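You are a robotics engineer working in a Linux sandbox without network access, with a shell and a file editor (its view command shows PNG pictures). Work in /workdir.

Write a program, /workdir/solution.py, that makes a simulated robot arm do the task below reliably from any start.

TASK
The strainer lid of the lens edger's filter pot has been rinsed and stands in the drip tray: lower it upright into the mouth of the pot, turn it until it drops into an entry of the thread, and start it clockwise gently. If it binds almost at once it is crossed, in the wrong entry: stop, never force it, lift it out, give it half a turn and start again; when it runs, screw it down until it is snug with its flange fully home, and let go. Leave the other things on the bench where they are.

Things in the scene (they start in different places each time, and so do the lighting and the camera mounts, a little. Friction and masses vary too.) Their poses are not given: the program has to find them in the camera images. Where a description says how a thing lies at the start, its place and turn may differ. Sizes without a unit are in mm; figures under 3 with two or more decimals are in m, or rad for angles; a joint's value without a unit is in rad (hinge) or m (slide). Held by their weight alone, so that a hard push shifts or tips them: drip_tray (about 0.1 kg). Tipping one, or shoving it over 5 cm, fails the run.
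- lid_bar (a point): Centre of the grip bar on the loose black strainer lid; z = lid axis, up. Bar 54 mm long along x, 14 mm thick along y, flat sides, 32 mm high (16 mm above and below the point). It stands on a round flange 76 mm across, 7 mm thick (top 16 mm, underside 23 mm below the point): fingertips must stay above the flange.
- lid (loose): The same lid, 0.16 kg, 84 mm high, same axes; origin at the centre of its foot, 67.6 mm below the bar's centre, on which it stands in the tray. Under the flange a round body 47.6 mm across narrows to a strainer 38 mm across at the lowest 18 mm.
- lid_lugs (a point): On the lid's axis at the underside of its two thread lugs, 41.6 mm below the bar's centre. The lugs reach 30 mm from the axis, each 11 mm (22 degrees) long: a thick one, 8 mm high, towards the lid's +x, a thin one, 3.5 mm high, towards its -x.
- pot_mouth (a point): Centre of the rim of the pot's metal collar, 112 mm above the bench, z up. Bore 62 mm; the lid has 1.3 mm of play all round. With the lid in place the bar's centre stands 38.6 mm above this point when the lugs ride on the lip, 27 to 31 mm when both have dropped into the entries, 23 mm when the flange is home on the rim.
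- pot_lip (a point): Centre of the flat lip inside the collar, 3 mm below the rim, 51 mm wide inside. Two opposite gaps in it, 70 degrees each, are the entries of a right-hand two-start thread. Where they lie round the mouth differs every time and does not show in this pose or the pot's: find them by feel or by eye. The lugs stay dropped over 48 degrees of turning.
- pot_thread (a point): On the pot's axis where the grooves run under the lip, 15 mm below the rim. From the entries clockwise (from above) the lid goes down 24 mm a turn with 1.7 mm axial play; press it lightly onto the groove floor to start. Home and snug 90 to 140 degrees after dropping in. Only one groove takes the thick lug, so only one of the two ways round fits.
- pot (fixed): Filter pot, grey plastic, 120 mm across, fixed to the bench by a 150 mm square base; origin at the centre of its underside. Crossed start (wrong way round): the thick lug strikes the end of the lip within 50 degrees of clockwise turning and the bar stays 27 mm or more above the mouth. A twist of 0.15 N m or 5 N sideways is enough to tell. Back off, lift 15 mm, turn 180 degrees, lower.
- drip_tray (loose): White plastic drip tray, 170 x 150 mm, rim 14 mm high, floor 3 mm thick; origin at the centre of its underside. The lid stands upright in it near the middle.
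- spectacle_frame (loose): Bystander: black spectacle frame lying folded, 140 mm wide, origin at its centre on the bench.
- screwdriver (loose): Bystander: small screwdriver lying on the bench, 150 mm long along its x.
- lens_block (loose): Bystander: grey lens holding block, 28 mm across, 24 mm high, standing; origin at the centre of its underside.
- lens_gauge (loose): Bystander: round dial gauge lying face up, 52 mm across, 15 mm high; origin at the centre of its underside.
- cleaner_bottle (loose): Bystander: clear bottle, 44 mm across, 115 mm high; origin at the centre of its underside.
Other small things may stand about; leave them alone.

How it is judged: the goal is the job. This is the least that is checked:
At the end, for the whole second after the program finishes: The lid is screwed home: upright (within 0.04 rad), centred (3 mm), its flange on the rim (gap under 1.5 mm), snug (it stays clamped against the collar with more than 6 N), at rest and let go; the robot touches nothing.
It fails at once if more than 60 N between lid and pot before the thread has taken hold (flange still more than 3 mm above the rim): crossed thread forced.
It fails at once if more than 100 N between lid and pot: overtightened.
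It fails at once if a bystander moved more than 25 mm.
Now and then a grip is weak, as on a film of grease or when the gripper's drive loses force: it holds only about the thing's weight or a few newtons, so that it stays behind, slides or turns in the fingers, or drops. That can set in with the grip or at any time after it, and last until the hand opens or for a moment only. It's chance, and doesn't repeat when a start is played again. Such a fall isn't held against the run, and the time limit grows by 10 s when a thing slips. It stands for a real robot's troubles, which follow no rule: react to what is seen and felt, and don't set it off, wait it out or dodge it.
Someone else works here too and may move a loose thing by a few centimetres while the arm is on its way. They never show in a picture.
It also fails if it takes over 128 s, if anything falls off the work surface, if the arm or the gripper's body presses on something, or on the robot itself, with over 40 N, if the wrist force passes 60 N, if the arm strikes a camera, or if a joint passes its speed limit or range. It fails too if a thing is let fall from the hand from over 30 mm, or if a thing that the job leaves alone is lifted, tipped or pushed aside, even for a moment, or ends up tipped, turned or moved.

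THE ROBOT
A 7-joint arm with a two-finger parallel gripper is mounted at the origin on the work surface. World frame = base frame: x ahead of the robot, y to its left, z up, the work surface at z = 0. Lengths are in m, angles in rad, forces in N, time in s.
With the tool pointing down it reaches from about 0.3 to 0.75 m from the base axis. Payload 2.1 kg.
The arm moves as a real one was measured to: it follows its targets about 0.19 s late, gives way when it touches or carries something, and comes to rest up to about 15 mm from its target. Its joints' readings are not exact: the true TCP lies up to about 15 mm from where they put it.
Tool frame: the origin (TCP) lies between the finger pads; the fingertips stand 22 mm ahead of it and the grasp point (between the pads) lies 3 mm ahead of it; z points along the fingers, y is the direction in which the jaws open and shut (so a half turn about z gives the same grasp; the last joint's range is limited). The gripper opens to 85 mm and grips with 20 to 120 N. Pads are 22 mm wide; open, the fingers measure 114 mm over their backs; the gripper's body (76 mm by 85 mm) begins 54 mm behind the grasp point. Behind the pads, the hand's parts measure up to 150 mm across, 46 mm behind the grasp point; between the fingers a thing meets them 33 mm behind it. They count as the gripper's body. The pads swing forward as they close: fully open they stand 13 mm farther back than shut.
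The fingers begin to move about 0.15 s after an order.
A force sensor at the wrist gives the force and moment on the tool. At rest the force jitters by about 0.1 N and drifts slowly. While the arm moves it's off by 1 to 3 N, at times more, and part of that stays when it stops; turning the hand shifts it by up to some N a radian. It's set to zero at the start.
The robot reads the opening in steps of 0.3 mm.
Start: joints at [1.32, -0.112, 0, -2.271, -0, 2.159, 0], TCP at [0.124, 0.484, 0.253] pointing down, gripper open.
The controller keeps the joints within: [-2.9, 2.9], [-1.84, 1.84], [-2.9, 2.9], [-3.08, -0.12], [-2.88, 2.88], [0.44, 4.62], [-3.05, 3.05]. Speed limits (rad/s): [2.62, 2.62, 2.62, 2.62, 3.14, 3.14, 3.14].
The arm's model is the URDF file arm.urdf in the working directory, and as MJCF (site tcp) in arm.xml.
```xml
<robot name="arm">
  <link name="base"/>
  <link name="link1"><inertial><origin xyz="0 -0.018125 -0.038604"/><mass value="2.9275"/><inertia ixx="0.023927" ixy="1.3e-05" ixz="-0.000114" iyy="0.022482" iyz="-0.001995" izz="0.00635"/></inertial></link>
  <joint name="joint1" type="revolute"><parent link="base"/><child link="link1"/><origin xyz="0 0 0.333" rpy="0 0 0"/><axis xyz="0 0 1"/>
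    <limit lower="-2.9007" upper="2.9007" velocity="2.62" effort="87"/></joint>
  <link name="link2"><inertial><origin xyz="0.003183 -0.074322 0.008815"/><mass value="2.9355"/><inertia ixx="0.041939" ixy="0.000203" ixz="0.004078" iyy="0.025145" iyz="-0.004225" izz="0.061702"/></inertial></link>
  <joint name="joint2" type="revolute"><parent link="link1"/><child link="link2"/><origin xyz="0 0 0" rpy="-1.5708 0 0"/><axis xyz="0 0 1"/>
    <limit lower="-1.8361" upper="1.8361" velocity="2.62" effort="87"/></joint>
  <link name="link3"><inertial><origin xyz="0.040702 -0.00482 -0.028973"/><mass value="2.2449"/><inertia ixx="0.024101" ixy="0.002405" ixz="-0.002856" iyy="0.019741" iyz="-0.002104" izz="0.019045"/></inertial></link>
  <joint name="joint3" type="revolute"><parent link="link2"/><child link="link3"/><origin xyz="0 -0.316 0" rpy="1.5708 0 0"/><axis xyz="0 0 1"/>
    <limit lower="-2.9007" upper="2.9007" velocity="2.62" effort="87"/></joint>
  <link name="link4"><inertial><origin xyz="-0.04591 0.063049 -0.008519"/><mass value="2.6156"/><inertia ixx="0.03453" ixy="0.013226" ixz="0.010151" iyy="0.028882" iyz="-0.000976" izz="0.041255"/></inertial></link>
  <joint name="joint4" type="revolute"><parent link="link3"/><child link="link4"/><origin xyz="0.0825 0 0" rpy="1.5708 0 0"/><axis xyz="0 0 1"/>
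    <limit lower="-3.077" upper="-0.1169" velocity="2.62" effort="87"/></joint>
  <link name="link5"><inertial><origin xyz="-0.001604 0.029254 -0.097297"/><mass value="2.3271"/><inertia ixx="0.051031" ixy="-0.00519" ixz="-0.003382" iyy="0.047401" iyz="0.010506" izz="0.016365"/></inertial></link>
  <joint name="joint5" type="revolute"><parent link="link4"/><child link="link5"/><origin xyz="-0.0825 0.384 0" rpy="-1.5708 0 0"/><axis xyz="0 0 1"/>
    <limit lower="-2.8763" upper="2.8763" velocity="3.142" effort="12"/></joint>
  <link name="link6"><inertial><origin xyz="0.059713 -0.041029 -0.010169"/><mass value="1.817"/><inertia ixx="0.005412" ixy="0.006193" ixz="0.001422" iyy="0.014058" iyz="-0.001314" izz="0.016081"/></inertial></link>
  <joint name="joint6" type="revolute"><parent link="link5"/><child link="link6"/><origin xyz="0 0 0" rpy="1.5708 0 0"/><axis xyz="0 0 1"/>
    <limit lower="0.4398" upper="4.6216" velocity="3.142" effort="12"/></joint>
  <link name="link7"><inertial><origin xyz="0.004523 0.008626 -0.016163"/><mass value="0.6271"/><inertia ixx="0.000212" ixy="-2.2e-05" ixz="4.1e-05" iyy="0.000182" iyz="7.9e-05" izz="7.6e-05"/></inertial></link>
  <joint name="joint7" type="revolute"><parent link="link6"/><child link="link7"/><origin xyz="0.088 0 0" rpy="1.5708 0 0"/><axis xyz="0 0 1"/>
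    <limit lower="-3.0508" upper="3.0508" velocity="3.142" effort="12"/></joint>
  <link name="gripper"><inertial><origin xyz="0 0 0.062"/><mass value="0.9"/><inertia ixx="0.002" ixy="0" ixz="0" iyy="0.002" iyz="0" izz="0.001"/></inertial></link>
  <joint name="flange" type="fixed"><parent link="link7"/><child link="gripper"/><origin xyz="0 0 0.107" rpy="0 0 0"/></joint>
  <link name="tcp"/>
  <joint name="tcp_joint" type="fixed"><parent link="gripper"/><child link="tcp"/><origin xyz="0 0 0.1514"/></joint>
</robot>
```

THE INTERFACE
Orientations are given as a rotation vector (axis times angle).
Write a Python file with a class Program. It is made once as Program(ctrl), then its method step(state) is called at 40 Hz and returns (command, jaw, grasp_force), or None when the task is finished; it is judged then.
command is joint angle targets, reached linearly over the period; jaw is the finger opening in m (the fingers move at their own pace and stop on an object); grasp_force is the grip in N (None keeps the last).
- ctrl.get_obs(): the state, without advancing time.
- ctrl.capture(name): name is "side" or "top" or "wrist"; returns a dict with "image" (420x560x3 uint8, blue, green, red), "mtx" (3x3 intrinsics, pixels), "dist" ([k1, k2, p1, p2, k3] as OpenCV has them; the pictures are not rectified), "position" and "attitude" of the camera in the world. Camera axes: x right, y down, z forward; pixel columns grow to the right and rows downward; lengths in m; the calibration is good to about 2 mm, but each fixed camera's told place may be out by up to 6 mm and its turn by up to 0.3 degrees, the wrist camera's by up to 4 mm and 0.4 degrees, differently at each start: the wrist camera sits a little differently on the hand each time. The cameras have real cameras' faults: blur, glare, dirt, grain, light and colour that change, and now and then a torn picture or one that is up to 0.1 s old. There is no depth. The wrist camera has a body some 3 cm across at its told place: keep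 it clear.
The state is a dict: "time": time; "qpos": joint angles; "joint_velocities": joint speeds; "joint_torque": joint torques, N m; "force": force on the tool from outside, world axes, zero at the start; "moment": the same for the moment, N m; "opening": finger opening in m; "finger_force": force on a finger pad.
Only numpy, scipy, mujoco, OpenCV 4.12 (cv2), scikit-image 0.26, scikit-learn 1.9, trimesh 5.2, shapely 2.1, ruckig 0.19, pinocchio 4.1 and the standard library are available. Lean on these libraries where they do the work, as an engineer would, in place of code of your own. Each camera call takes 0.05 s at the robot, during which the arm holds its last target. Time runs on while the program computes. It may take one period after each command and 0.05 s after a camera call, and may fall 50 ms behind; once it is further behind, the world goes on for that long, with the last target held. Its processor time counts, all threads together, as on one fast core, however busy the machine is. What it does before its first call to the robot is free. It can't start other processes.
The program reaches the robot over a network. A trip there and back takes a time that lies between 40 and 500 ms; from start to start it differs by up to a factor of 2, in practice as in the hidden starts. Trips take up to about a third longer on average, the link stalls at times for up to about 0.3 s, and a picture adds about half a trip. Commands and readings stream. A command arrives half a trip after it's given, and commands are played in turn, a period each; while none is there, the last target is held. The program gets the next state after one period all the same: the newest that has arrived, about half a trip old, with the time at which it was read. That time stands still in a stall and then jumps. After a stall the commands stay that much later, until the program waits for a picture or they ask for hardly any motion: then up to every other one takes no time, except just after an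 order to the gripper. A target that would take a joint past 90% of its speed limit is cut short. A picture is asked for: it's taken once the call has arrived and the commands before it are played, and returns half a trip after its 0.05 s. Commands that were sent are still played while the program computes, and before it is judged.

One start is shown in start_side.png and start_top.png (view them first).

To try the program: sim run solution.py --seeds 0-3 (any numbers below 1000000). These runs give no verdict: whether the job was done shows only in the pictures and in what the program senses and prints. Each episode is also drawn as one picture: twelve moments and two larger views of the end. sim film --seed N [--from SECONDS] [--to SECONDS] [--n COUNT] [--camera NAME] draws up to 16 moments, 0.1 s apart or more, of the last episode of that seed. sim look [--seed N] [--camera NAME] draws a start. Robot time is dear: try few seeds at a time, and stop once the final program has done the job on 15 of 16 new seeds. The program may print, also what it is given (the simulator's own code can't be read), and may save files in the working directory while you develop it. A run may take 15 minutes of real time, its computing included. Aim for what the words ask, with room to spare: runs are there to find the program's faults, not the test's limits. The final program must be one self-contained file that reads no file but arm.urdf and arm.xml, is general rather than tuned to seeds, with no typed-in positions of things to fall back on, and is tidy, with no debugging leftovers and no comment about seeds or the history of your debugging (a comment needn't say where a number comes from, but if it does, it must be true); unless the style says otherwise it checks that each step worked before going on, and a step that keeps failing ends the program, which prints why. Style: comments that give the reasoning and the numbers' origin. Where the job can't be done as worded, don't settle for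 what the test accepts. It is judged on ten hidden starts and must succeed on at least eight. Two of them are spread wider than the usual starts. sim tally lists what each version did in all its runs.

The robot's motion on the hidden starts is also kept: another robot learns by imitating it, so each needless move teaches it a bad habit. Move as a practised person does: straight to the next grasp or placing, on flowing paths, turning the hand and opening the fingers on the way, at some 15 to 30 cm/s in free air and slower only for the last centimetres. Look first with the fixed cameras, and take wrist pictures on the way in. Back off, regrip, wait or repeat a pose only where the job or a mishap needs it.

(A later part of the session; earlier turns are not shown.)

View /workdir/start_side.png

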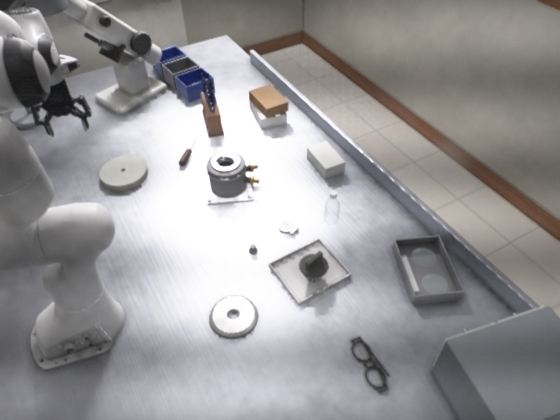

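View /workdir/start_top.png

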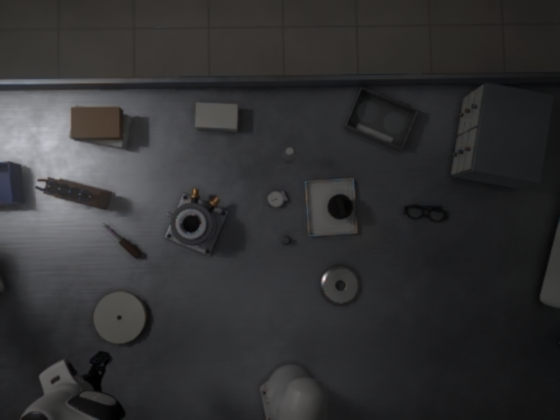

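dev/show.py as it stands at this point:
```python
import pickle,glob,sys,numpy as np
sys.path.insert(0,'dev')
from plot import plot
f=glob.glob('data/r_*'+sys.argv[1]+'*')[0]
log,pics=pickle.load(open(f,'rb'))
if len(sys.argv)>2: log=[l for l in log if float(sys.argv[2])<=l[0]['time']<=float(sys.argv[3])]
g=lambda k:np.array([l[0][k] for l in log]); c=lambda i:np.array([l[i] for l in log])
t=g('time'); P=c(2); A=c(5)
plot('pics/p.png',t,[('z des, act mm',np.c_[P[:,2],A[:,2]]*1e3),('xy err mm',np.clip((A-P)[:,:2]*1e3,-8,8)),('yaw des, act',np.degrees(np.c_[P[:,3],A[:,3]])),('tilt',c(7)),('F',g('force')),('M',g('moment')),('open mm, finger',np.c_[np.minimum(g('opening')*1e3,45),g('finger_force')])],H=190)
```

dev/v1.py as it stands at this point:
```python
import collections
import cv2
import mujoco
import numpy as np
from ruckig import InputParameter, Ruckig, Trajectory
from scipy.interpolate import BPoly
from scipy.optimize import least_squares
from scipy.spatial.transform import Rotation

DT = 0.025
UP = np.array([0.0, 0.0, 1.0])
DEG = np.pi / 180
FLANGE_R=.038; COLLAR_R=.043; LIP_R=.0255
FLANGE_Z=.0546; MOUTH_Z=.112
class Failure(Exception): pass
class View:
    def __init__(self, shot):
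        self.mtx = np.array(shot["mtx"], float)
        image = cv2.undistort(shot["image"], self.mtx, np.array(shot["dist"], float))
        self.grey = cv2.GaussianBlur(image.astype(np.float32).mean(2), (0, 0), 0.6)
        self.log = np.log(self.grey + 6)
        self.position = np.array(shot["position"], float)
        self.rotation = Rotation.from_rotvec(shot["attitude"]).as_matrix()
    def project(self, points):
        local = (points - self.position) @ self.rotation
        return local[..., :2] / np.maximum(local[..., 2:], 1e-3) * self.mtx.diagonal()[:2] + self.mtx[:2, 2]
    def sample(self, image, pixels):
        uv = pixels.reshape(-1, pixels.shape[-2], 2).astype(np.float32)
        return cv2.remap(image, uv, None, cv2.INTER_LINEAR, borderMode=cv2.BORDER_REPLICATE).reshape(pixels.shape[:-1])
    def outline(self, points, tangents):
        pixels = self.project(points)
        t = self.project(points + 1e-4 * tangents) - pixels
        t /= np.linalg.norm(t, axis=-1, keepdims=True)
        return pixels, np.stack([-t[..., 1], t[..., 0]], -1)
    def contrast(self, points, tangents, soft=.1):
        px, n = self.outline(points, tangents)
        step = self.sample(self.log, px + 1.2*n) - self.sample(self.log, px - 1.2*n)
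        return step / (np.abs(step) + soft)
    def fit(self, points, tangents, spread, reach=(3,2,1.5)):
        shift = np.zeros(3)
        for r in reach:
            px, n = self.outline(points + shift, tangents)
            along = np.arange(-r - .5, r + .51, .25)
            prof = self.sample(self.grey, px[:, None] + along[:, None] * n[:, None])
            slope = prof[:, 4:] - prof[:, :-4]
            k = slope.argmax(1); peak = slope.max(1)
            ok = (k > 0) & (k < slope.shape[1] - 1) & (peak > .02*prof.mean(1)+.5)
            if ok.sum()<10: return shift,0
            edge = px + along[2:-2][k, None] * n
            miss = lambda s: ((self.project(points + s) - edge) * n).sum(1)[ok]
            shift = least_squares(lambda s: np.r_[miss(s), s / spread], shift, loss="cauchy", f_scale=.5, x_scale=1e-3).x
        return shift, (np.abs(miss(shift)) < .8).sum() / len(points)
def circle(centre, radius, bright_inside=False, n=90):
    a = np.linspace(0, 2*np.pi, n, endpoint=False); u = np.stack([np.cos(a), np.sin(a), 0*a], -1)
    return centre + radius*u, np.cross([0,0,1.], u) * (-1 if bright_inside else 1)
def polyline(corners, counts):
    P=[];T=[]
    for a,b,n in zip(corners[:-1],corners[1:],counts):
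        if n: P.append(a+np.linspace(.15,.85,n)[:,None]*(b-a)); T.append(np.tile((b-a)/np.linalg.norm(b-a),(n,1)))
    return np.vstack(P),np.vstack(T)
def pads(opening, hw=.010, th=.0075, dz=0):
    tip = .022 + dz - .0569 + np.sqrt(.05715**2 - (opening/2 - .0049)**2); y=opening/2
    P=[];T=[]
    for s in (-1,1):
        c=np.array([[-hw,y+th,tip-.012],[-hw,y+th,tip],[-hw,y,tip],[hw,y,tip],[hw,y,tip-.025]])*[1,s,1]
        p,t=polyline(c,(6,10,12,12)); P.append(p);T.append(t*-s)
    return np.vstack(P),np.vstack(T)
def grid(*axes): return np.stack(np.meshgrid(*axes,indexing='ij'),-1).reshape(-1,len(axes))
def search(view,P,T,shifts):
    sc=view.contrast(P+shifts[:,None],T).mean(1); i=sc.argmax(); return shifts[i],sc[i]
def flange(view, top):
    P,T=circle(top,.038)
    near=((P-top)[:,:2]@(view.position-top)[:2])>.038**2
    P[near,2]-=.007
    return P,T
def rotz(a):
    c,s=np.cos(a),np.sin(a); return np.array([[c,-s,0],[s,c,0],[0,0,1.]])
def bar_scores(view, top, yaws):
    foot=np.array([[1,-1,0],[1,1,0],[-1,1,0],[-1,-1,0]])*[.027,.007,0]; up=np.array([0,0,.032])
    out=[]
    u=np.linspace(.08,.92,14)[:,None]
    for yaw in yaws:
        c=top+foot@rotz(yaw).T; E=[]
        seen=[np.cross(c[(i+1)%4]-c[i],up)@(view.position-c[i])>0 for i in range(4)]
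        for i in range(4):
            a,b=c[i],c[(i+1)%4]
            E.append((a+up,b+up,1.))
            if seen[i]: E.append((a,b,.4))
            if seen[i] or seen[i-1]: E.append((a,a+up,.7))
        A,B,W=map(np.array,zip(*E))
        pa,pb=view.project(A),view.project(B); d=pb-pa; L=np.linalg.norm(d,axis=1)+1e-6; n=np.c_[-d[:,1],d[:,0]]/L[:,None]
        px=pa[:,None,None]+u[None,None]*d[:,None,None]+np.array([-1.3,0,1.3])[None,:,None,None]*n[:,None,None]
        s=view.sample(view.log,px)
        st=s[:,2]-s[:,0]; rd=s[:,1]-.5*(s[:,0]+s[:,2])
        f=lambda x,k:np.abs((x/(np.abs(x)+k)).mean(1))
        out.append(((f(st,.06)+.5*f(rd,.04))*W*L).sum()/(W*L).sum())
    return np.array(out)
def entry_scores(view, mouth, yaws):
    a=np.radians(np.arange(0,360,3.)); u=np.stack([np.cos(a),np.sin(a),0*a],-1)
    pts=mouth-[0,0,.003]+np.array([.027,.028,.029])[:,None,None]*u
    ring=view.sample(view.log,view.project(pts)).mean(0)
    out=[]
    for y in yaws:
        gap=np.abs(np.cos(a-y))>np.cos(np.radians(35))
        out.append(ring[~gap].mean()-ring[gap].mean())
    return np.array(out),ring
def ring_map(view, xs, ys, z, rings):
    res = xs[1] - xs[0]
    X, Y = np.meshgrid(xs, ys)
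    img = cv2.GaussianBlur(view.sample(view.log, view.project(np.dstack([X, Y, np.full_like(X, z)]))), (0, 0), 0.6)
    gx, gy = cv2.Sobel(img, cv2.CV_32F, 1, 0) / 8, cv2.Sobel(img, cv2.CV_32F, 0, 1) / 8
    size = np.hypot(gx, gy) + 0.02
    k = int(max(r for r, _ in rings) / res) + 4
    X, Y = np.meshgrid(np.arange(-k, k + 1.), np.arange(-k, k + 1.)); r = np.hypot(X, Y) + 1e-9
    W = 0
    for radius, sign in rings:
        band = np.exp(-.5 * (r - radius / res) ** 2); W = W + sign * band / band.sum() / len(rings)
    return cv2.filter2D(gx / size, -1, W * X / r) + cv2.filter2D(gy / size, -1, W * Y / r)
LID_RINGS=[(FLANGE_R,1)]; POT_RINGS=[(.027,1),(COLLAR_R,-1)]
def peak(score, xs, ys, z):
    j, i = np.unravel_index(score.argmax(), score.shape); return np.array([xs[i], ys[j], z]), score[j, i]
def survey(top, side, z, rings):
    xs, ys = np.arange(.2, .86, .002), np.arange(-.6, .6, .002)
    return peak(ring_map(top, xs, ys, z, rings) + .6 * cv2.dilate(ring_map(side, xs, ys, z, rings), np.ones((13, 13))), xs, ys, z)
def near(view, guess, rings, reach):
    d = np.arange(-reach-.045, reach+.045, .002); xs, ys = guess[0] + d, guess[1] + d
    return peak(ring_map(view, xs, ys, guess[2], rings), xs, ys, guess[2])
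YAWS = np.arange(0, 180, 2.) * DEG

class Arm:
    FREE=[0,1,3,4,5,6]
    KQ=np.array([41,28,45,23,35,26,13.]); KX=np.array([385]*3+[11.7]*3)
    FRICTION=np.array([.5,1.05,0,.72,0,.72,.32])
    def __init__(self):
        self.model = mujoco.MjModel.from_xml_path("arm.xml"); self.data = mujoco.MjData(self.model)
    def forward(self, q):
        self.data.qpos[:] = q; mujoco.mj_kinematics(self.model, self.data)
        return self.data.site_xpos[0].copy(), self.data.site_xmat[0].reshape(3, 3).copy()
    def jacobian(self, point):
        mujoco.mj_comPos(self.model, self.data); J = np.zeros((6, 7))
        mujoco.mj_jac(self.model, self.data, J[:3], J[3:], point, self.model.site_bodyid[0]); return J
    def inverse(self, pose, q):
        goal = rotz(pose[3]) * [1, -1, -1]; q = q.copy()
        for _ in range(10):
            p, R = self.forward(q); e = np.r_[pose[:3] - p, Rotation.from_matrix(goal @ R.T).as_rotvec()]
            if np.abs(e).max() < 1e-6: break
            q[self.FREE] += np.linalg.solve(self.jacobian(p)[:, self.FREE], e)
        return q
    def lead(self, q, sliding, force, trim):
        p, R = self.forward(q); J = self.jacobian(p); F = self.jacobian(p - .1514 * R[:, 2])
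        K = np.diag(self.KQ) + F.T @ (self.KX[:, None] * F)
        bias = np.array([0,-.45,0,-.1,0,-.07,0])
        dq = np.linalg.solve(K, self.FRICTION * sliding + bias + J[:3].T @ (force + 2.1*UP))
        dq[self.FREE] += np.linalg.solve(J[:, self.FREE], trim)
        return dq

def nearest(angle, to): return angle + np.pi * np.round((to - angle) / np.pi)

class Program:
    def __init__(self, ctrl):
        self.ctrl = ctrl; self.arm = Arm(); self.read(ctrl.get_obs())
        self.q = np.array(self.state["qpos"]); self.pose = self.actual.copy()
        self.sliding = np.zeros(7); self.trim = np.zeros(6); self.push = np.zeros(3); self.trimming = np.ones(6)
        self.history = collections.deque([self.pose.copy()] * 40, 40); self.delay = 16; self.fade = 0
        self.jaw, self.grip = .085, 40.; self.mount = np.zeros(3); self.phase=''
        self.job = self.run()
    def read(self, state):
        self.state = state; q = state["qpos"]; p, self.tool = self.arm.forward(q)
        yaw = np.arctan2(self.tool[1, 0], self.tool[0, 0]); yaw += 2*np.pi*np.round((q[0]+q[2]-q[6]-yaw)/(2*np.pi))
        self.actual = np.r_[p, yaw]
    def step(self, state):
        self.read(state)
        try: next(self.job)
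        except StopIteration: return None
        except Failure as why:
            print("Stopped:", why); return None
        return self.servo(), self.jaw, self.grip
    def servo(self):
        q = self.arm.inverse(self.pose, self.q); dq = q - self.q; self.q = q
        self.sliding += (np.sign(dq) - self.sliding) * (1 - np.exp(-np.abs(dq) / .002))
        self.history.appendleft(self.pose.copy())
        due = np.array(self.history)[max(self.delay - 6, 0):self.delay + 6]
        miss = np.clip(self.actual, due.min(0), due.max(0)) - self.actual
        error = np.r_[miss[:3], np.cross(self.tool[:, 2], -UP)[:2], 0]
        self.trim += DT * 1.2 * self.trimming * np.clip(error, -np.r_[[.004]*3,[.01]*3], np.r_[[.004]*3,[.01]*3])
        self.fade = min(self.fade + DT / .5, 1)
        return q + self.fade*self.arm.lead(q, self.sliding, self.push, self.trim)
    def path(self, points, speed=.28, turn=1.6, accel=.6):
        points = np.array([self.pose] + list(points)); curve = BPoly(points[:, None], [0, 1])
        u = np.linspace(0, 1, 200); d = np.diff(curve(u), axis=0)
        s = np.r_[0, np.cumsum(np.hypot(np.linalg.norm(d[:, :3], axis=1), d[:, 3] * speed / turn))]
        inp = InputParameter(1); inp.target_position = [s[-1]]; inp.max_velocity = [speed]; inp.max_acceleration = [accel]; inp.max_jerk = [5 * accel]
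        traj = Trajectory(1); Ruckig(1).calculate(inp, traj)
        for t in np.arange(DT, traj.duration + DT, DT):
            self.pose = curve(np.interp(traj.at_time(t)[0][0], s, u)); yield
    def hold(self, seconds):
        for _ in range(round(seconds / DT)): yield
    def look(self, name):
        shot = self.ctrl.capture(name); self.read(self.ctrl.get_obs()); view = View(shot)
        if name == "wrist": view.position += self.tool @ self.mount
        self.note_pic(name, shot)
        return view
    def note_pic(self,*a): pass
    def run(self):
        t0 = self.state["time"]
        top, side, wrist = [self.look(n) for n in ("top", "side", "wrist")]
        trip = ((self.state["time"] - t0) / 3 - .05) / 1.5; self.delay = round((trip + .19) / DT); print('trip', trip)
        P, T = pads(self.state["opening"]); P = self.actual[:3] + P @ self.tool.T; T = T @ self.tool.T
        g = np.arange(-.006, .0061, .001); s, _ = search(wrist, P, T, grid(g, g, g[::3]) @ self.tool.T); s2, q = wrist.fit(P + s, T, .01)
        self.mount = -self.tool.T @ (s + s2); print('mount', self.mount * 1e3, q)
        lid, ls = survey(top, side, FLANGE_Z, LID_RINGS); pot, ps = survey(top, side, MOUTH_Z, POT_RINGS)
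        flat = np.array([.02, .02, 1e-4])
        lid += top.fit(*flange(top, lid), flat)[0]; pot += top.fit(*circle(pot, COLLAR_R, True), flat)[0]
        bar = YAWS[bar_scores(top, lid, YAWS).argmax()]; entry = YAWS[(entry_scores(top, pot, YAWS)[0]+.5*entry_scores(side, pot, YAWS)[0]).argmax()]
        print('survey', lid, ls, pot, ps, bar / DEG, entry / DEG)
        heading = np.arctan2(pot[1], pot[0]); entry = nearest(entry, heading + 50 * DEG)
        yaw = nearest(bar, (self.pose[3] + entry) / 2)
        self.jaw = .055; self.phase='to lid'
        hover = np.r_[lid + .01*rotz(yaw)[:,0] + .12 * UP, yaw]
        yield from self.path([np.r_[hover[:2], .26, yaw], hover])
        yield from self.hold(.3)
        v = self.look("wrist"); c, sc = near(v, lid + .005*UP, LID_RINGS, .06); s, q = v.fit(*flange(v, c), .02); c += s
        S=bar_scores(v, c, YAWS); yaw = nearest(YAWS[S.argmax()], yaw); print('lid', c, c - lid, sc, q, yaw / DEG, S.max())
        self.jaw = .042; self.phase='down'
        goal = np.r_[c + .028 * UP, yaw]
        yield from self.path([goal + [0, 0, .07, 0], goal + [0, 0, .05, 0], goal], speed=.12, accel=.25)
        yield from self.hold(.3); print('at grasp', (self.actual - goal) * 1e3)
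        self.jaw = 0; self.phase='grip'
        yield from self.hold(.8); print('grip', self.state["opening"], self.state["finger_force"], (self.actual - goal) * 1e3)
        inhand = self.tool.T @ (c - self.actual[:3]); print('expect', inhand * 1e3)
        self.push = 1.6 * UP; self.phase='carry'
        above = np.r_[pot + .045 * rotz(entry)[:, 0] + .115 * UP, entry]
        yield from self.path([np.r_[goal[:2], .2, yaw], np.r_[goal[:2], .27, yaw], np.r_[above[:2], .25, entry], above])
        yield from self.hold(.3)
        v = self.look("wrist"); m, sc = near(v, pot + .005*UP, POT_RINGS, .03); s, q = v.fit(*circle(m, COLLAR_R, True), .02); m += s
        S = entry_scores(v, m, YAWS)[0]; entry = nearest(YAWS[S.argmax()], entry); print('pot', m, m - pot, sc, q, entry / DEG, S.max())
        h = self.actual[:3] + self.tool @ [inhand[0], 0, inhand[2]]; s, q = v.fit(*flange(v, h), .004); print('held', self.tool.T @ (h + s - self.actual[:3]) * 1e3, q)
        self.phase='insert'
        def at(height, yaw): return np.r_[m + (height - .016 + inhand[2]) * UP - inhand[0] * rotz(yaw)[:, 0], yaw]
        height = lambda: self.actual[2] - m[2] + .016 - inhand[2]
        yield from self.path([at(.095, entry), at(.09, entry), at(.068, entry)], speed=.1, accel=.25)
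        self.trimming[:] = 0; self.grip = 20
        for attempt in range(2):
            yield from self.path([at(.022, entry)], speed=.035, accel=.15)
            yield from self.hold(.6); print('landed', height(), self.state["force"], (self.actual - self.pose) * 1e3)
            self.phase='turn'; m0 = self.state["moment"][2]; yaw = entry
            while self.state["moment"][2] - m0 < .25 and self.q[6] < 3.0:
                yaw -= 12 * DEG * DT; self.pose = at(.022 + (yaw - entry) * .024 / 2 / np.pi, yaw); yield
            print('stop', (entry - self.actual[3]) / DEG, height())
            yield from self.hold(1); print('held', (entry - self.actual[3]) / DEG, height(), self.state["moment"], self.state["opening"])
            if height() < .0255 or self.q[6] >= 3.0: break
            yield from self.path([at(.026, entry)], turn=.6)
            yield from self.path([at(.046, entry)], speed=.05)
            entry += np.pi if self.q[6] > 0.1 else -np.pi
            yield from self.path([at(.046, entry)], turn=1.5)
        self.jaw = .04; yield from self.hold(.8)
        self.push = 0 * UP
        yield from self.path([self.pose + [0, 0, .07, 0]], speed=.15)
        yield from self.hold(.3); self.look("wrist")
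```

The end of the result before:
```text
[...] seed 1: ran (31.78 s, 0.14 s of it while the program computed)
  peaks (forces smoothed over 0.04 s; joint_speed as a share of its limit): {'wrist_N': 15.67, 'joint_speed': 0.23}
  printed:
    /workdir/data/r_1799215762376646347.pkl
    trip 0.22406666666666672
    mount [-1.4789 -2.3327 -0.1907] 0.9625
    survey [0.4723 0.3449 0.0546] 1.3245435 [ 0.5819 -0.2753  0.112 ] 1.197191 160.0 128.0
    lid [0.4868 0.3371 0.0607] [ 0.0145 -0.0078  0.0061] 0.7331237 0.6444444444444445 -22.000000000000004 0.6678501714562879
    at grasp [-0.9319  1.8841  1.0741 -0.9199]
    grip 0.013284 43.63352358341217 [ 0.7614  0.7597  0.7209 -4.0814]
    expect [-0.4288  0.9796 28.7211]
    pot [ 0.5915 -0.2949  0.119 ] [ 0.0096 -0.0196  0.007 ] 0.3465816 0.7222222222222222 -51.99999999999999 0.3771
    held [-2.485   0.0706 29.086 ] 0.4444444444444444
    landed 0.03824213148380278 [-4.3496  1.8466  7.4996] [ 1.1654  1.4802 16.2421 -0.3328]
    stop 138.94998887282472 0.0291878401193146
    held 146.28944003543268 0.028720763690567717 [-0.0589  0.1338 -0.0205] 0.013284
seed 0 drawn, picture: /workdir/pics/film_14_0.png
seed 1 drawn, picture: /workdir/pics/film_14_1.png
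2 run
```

```bash
cd /workdir; python dev/show.py 376646347; cp pics/p.png pics/p1.png; python dev/show.py 281160575
```

View /workdir/pics/p.png

View /workdir/pics/p1.png

View /workdir/pics/film_14_0.png

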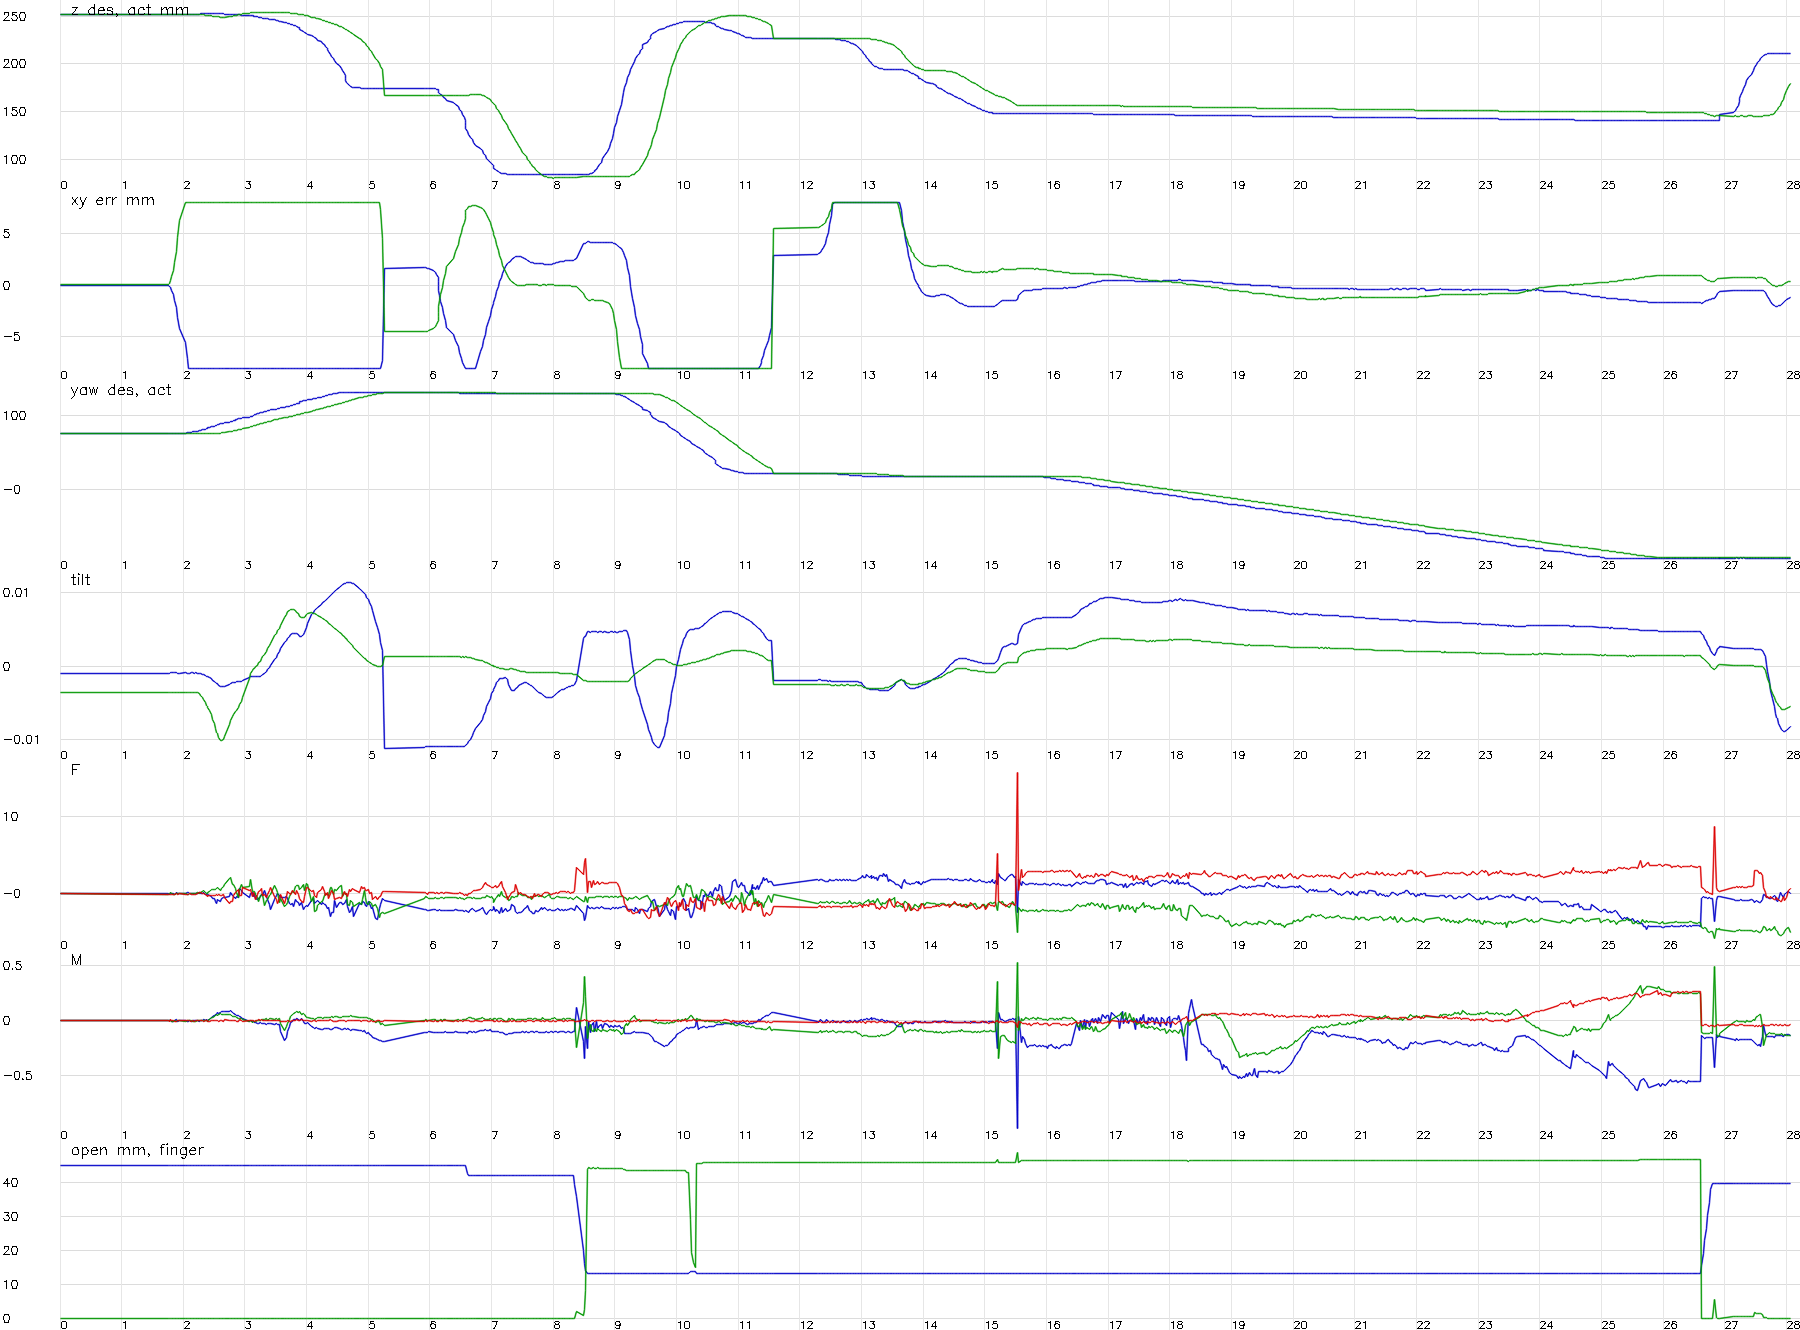

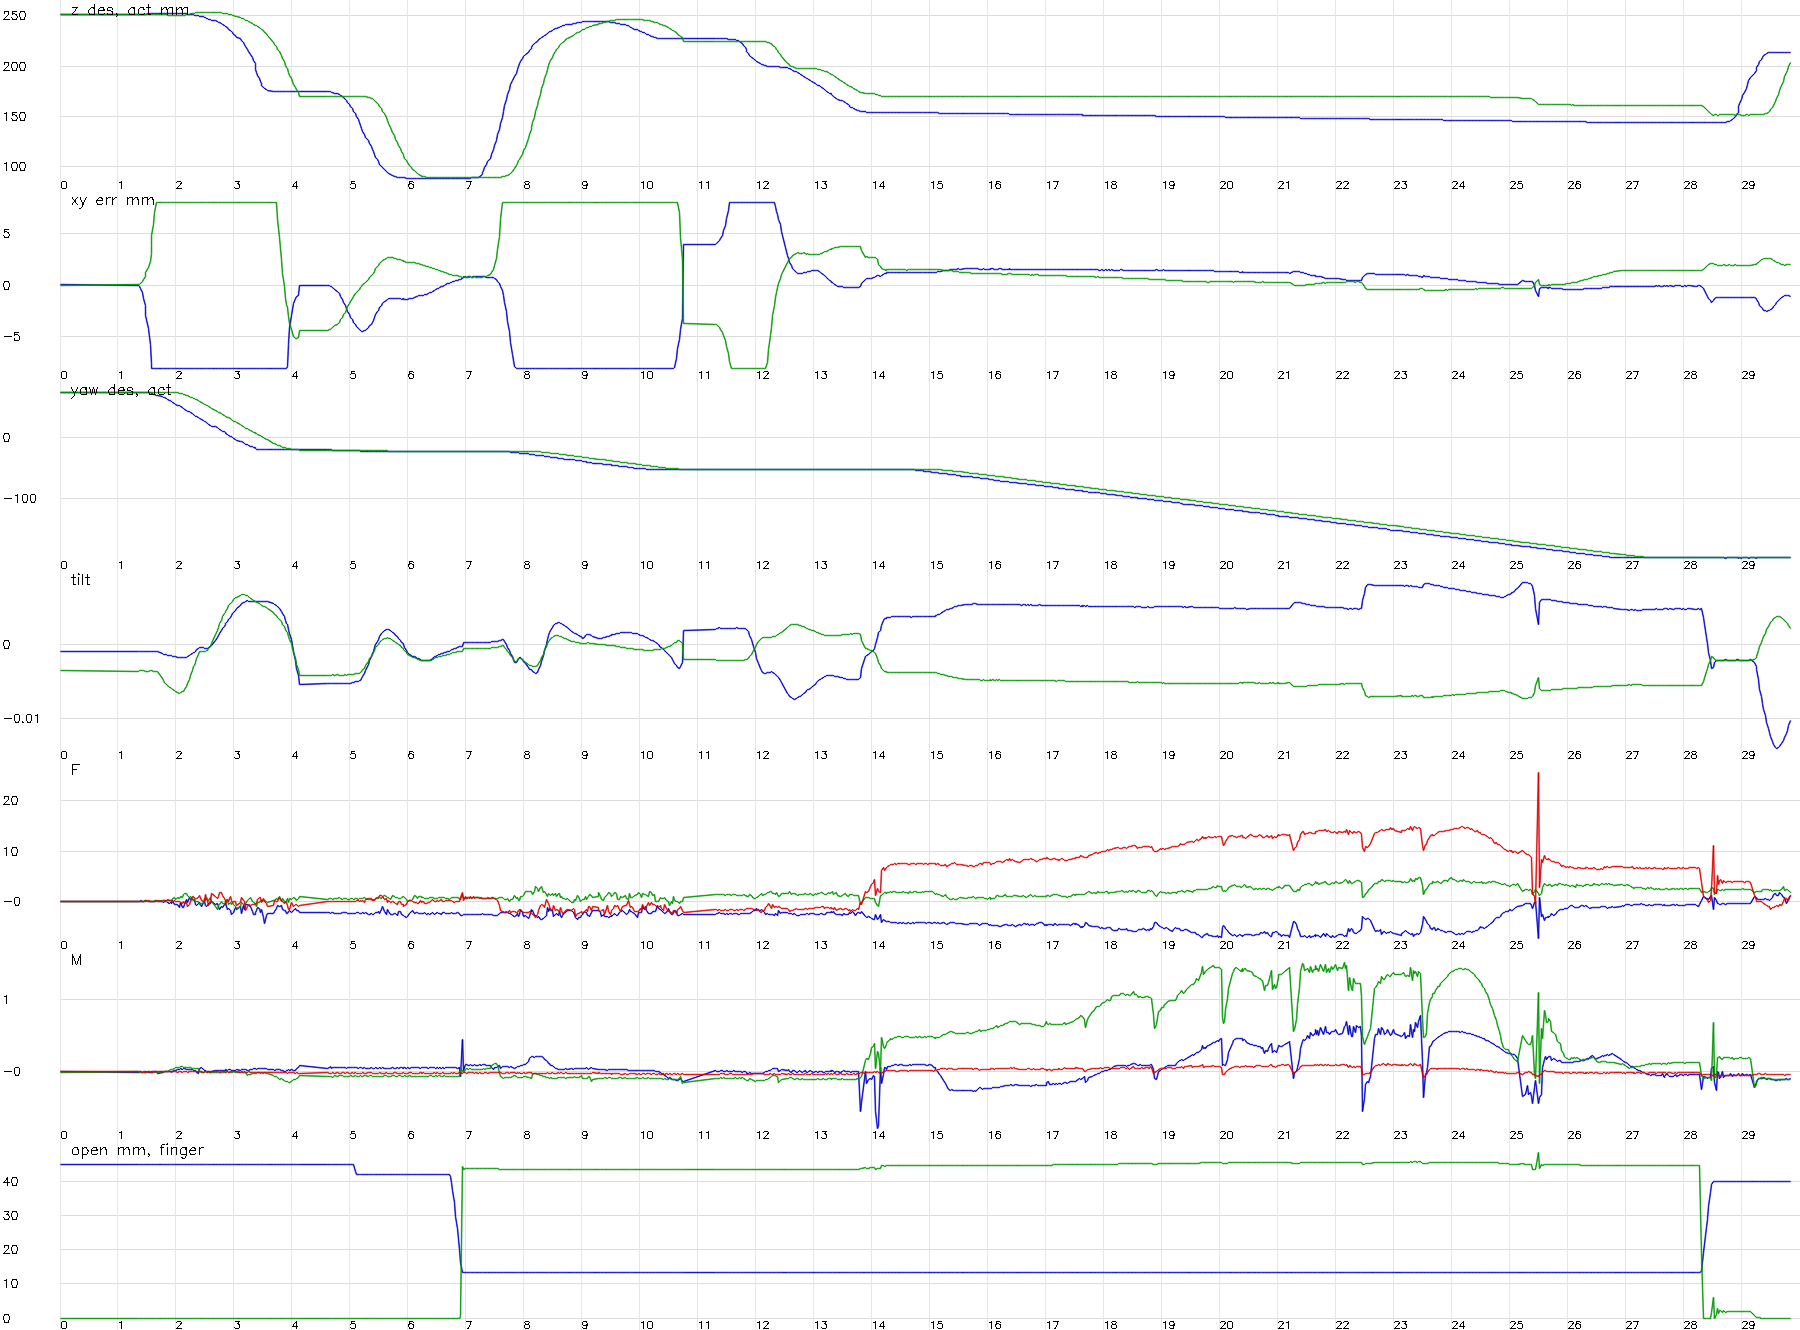

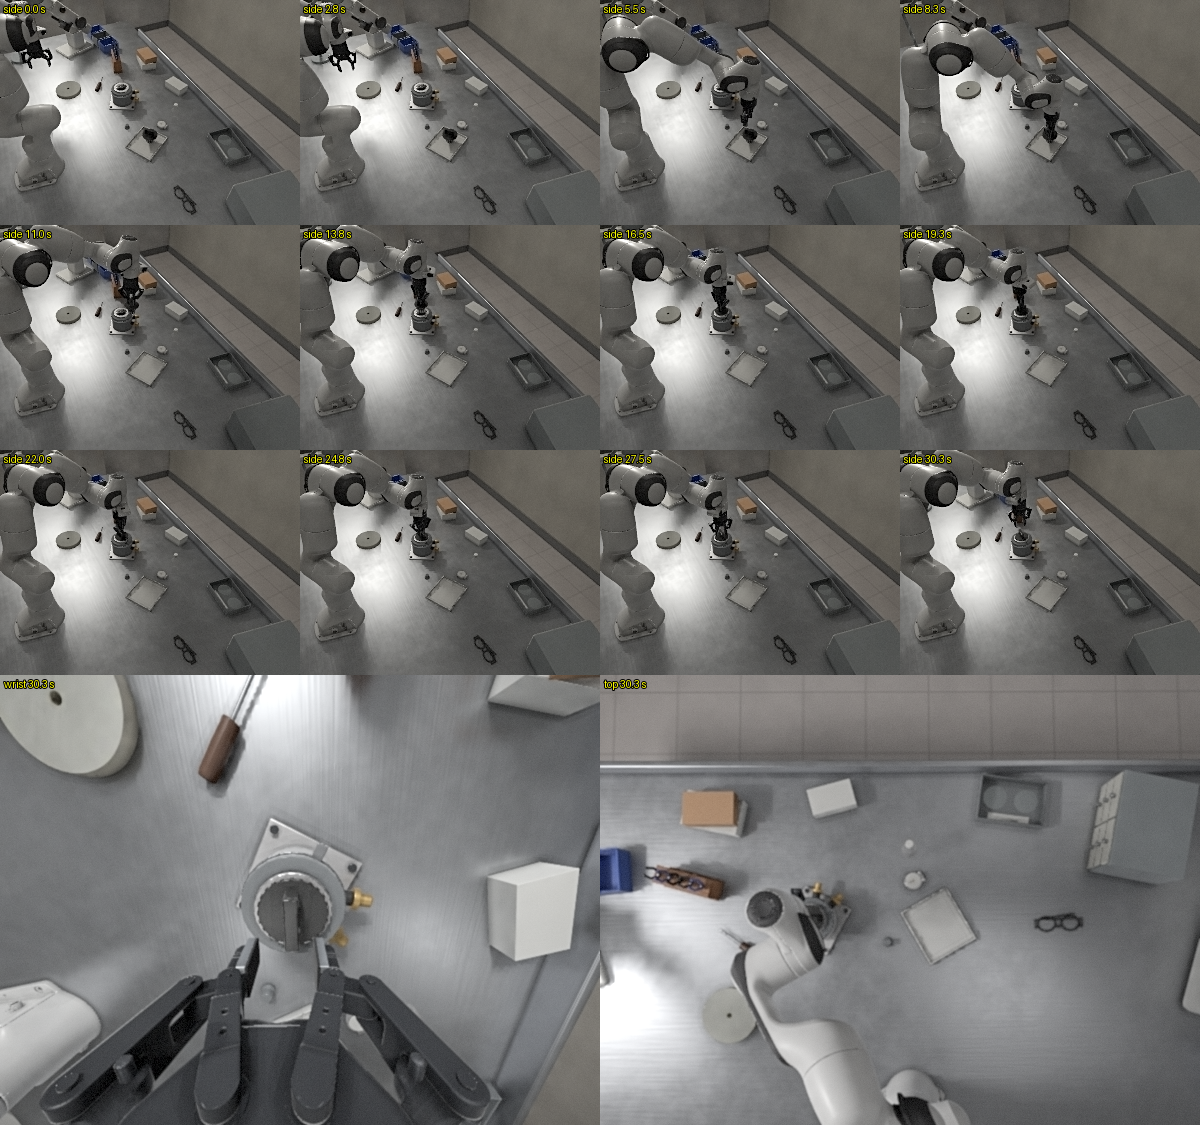

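```bash
cd /workdir; cat > dev/pics.py <<'E'
import pickle,glob,sys,numpy as np,cv2
rows=[]
for k in sys.argv[1:]:
    log,pics=pickle.load(open(glob.glob('data/r_*'+k+'*')[0],'rb')); r=[]
    for n,c,o,m in [p for p in pics if p[0]=='wrist'][1:4]:
        im=c['image'][100:320,160:380].astype(np.float32); r.append(cv2.resize((255*(im/im.max())**.6).astype(np.uint8),(600,600),interpolation=cv2.INTER_CUBIC))
    rows.append(np.hstack(r+[r[0]*0]*(3-len(r))))
cv2.imwrite('pics/z.png',np.vstack(rows))
E
python dev/pics.py 281160575 376646347
cat > dev/f4.py <<'E'
import pickle,glob,sys
sys.path.insert(0,'dev')
from v1 import *
np.set_printoptions(precision=2,suppress=True,linewidth=200)
log,pics=pickle.load(open(glob.glob('data/r_*376646347*')[0],'rb'))
for i,p in [(0,[ 0.5819,-0.2753,0.112 ]),(1,[ 0.5819,-0.2753,0.112 ]),(1,[.5846,-.2927,.112])]:
    print(entry_scores(View(pics[i][1]),np.array(p),YAWS)[0][::5])
E
python dev/f4.py
```

View /workdir/pics/z.png

```text
[ 0.22  0.12 -0.01 -0.12 -0.17 -0.23 -0.24 -0.21 -0.18 -0.17 -0.14 -0.05  0.02  0.1   0.17  0.25  0.32  0.31]
[-0.67 -0.64 -0.54 -0.39 -0.21  0.02  0.24  0.44  0.53  0.59  0.59  0.53  0.41  0.26  0.03 -0.18 -0.4  -0.61]
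[ 0.31  0.18  0.08 -0.01 -0.1  -0.23 -0.27 -0.3  -0.32 -0.35 -0.34 -0.18 -0.02  0.09  0.22  0.34  0.45  0.45]
```

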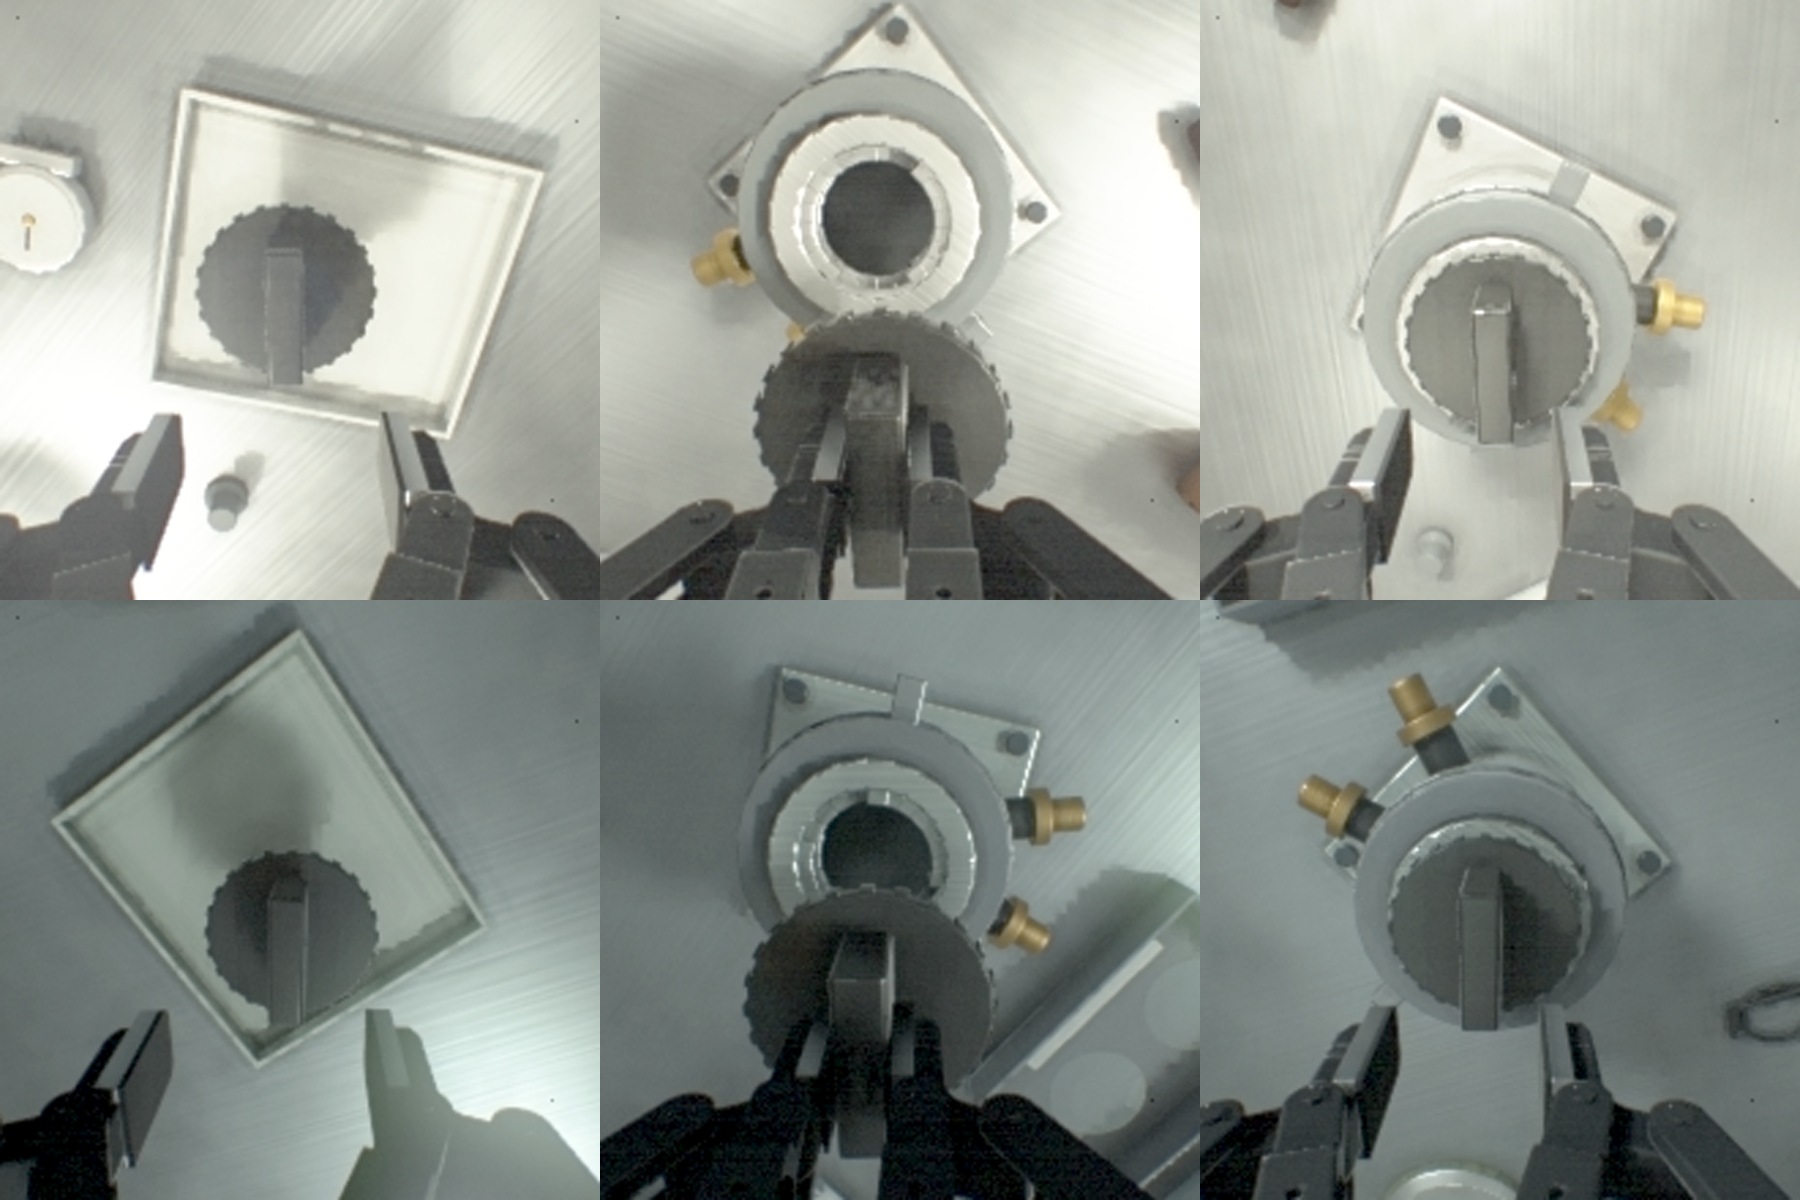

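```bash
cd /workdir; python - <<'E'
s=open('dev/v1.py').read()
s=s.replace("+.5*entry_scores(side, pot, YAWS)[0])",")")
s=s.replace("above = np.r_[pot + .045 * rotz(entry)[:, 0] + .115 * UP, entry]","above = np.r_[pot + .065 * rotz(entry)[:, 0] + .118 * UP, entry]")
s=s.replace("self.jaw, self.grip = .085, 40.","self.jaw, self.grip = .085, 20.")
a=s.index("        for attempt in range(2):")
s=s[:a]+'''        for attempt in range(2):
            for _ in self.path([at(.029, entry)], speed=.035, accel=.15):
                self.push[2] = max(self.push[2] - 4 * DT, -2.); yield
            yield from self.hold(.6); print('landed', height(), self.state["force"], (self.actual - self.pose) * 1e3)
            self.phase='turn'; m0 = self.state["moment"][2]; yaw = entry; h0=height()
            while self.state["moment"][2] - m0 < (.15 if entry-yaw<50*DEG else .45) and self.q[6] < 3.0:
                yaw -= (8 if entry-yaw<45*DEG or entry-yaw>90*DEG else 25) * DEG * DT; self.pose = at(max(h0 + (yaw - entry) * .024 / 2 / np.pi,h0-.006), yaw); yield
            print('stop', (entry - self.actual[3]) / DEG, height())
            yield from self.hold(1); print('held', (entry - self.actual[3]) / DEG, height(), self.state["moment"], self.state["opening"])
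            self.push[2]=1.6
            if entry-yaw>50*DEG or self.q[6] >= 3.0: break
            yield from self.path([at(h0, entry)], turn=.6)
            yield from self.path([at(.046, entry)], speed=.05)
            entry += np.pi if self.q[6] > 0.1 else -np.pi
            yield from self.path([at(.046, entry)], turn=1.5)
        self.push = 0 * UP
        yield from self.hold(.3)
        self.jaw = .04; yield from self.hold(.6)
        yield from self.path([self.pose + [0, 0, .07, 0]], speed=.15)
        yield from self.hold(.3); self.look("wrist")
'''
open('dev/v1.py','w').write(s)
E
cat dev/v1.py dev/wrap.txt > dev/t.py; sim run dev/t.py --seeds 1-3
```

```text
seed 1: ran (38.91 s, 0.15 s of it while the program computed)
  peaks (forces smoothed over 0.04 s; joint_speed as a share of its limit): {'wrist_N': 1.72, 'joint_speed': 0.26}
  printed:
    /workdir/data/r_1799215885675717643.pkl
    trip 0.22406666666666672
    mount [-1.4789 -2.3327 -0.1907] 0.9625
    survey [0.4723 0.3449 0.0546] 1.3245435 [ 0.5819 -0.2753  0.112 ] 1.197191 160.0 166.0
    lid [0.4868 0.3373 0.061 ] [ 0.0145 -0.0077  0.0064] 0.7379376 0.6666666666666666 -22.000000000000004 0.649607323749753
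    at grasp [-0.9866  1.8919  1.1202 -0.9687]
    grip 0.013608 25.865628719329834 [ 0.6437  0.6955  0.7765 -4.1779]
    expect [-0.3382  0.8672 28.7771]
    pot [ 0.5915 -0.2951  0.1174] [ 0.0096 -0.0198  0.0054] 0.67530024 0.9888888888888889 -13.999999999999995 0.44238114
    held [-0.6366  0.2243 26.6879] 0.25555555555555554
    landed 0.020848807717524443 [-2.1444  0.3693 -0.096 ] [-2.8264  3.444  -8.1512 -0.8616]
    stop 179.89108019839313 0.006806551539017786
    held 184.57750235578 0.006806423893252051 [-0.097  -0.0933 -0.0296] 0.0
seed 2: ran (47.03 s, 0.25 s of it while the program computed)
  peaks (forces smoothed over 0.04 s; joint_speed as a share of its limit): {'wrist_N': 2.49, 'joint_speed': 0.4}
  printed:
    /workdir/data/r_1799215885633039065.pkl
    trip 0.32406666666666667
    mount [-2.758   0.8171 -1.4887] 0.95
    survey [ 0.5836 -0.182   0.0546] 1.4263535 [0.5988 0.1568 0.112 ] 1.3225021 156.0 72.0
    lid [ 0.5836 -0.19    0.0581] [ 0.0001 -0.008   0.0035] 0.8047696 0.7777777777777778 156.0 0.732089199255811
    at grasp [ 1.702  -1.3183 -0.2005 -4.5254]
    grip 0.013608 24.228591322316788 [ 3.013  -2.149  -3.5133 -5.1102]
    expect [ 3.7084  0.7593 24.4738]
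    pot [0.6006 0.1533 0.1172] [ 0.0018 -0.0035  0.0052] 0.64248466 0.9888888888888889 74.0 0.3124962
    held [ 3.7084 -0.     24.4738] 0
    landed 0.02193858824156264 [ 0.0705 -0.1753 -0.1006] [-3.6604 -1.2155 -7.0614 -0.699 ]
    stop 225.04067999021615 0.008856537050126928
    held 231.42471910177537 0.008879475584259638 [-0.0543 -0.146  -0.0007] 0.0
seed 3: ran (39.13 s, 0.15 s of it while the program computed)
  peaks (forces smoothed over 0.04 s; joint_speed as a share of its limit): {'wrist_N': 12.14, 'joint_speed': 0.48}
  printed:
    /workdir/data/r_1799215885526941566.pkl
    trip 0.18517777777777777
    mount [0.581  0.3854 0.842 ] 0.975
    survey [0.4875 0.179  0.0546] 1.3130565 [ 0.5396 -0.2667  0.112 ] 1.296664 144.0 68.0
    lid [0.4972 0.1835 0.0591] [0.0097 0.0046 0.0045] 0.7971773 0.6666666666666666 144.0 0.8162250231527428
    at grasp [ 0.587   1.7228 -1.9886 -2.183 ]
    grip 0.013608 25.707653760910034 [ 1.8189  0.3276 -2.3323 -1.5667]
    expect [ 1.2705 -1.2782 25.6709]
    pot [ 0.5456 -0.27    0.1168] [ 0.006  -0.0033  0.0048] 0.7208613 0.9888888888888889 72.0 0.30468512
    held [ 2.4142 -0.5756 24.6959] 0.4666666666666667
    landed 0.04060409821238617 [-2.7002  2.4268 11.0737] [-2.6988 -2.17   11.6041 -0.085 ]
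    stop 35.10958955793939 0.03976315250138801
    held 40.222967735642804 0.03984920960946042 [0.7149 0.2586 0.0333] 0.013608
    landed 0.04216473338593976 [-3.1756  1.2648 11.5584] [-1.541  -1.886  13.1647 -2.5748]
    stop 78.42482044346663 0.03901517115251463
    held 90.13950666097615 0.03901261050668134 [ 0.1555 -0.011   0.0481] 0.013608
seed 1 drawn, picture: /workdir/pics/film_17_1.png
seed 2 drawn, picture: /workdir/pics/film_17_2.png
seed 3 drawn, picture: /workdir/pics/film_17_3.png
3 run
```

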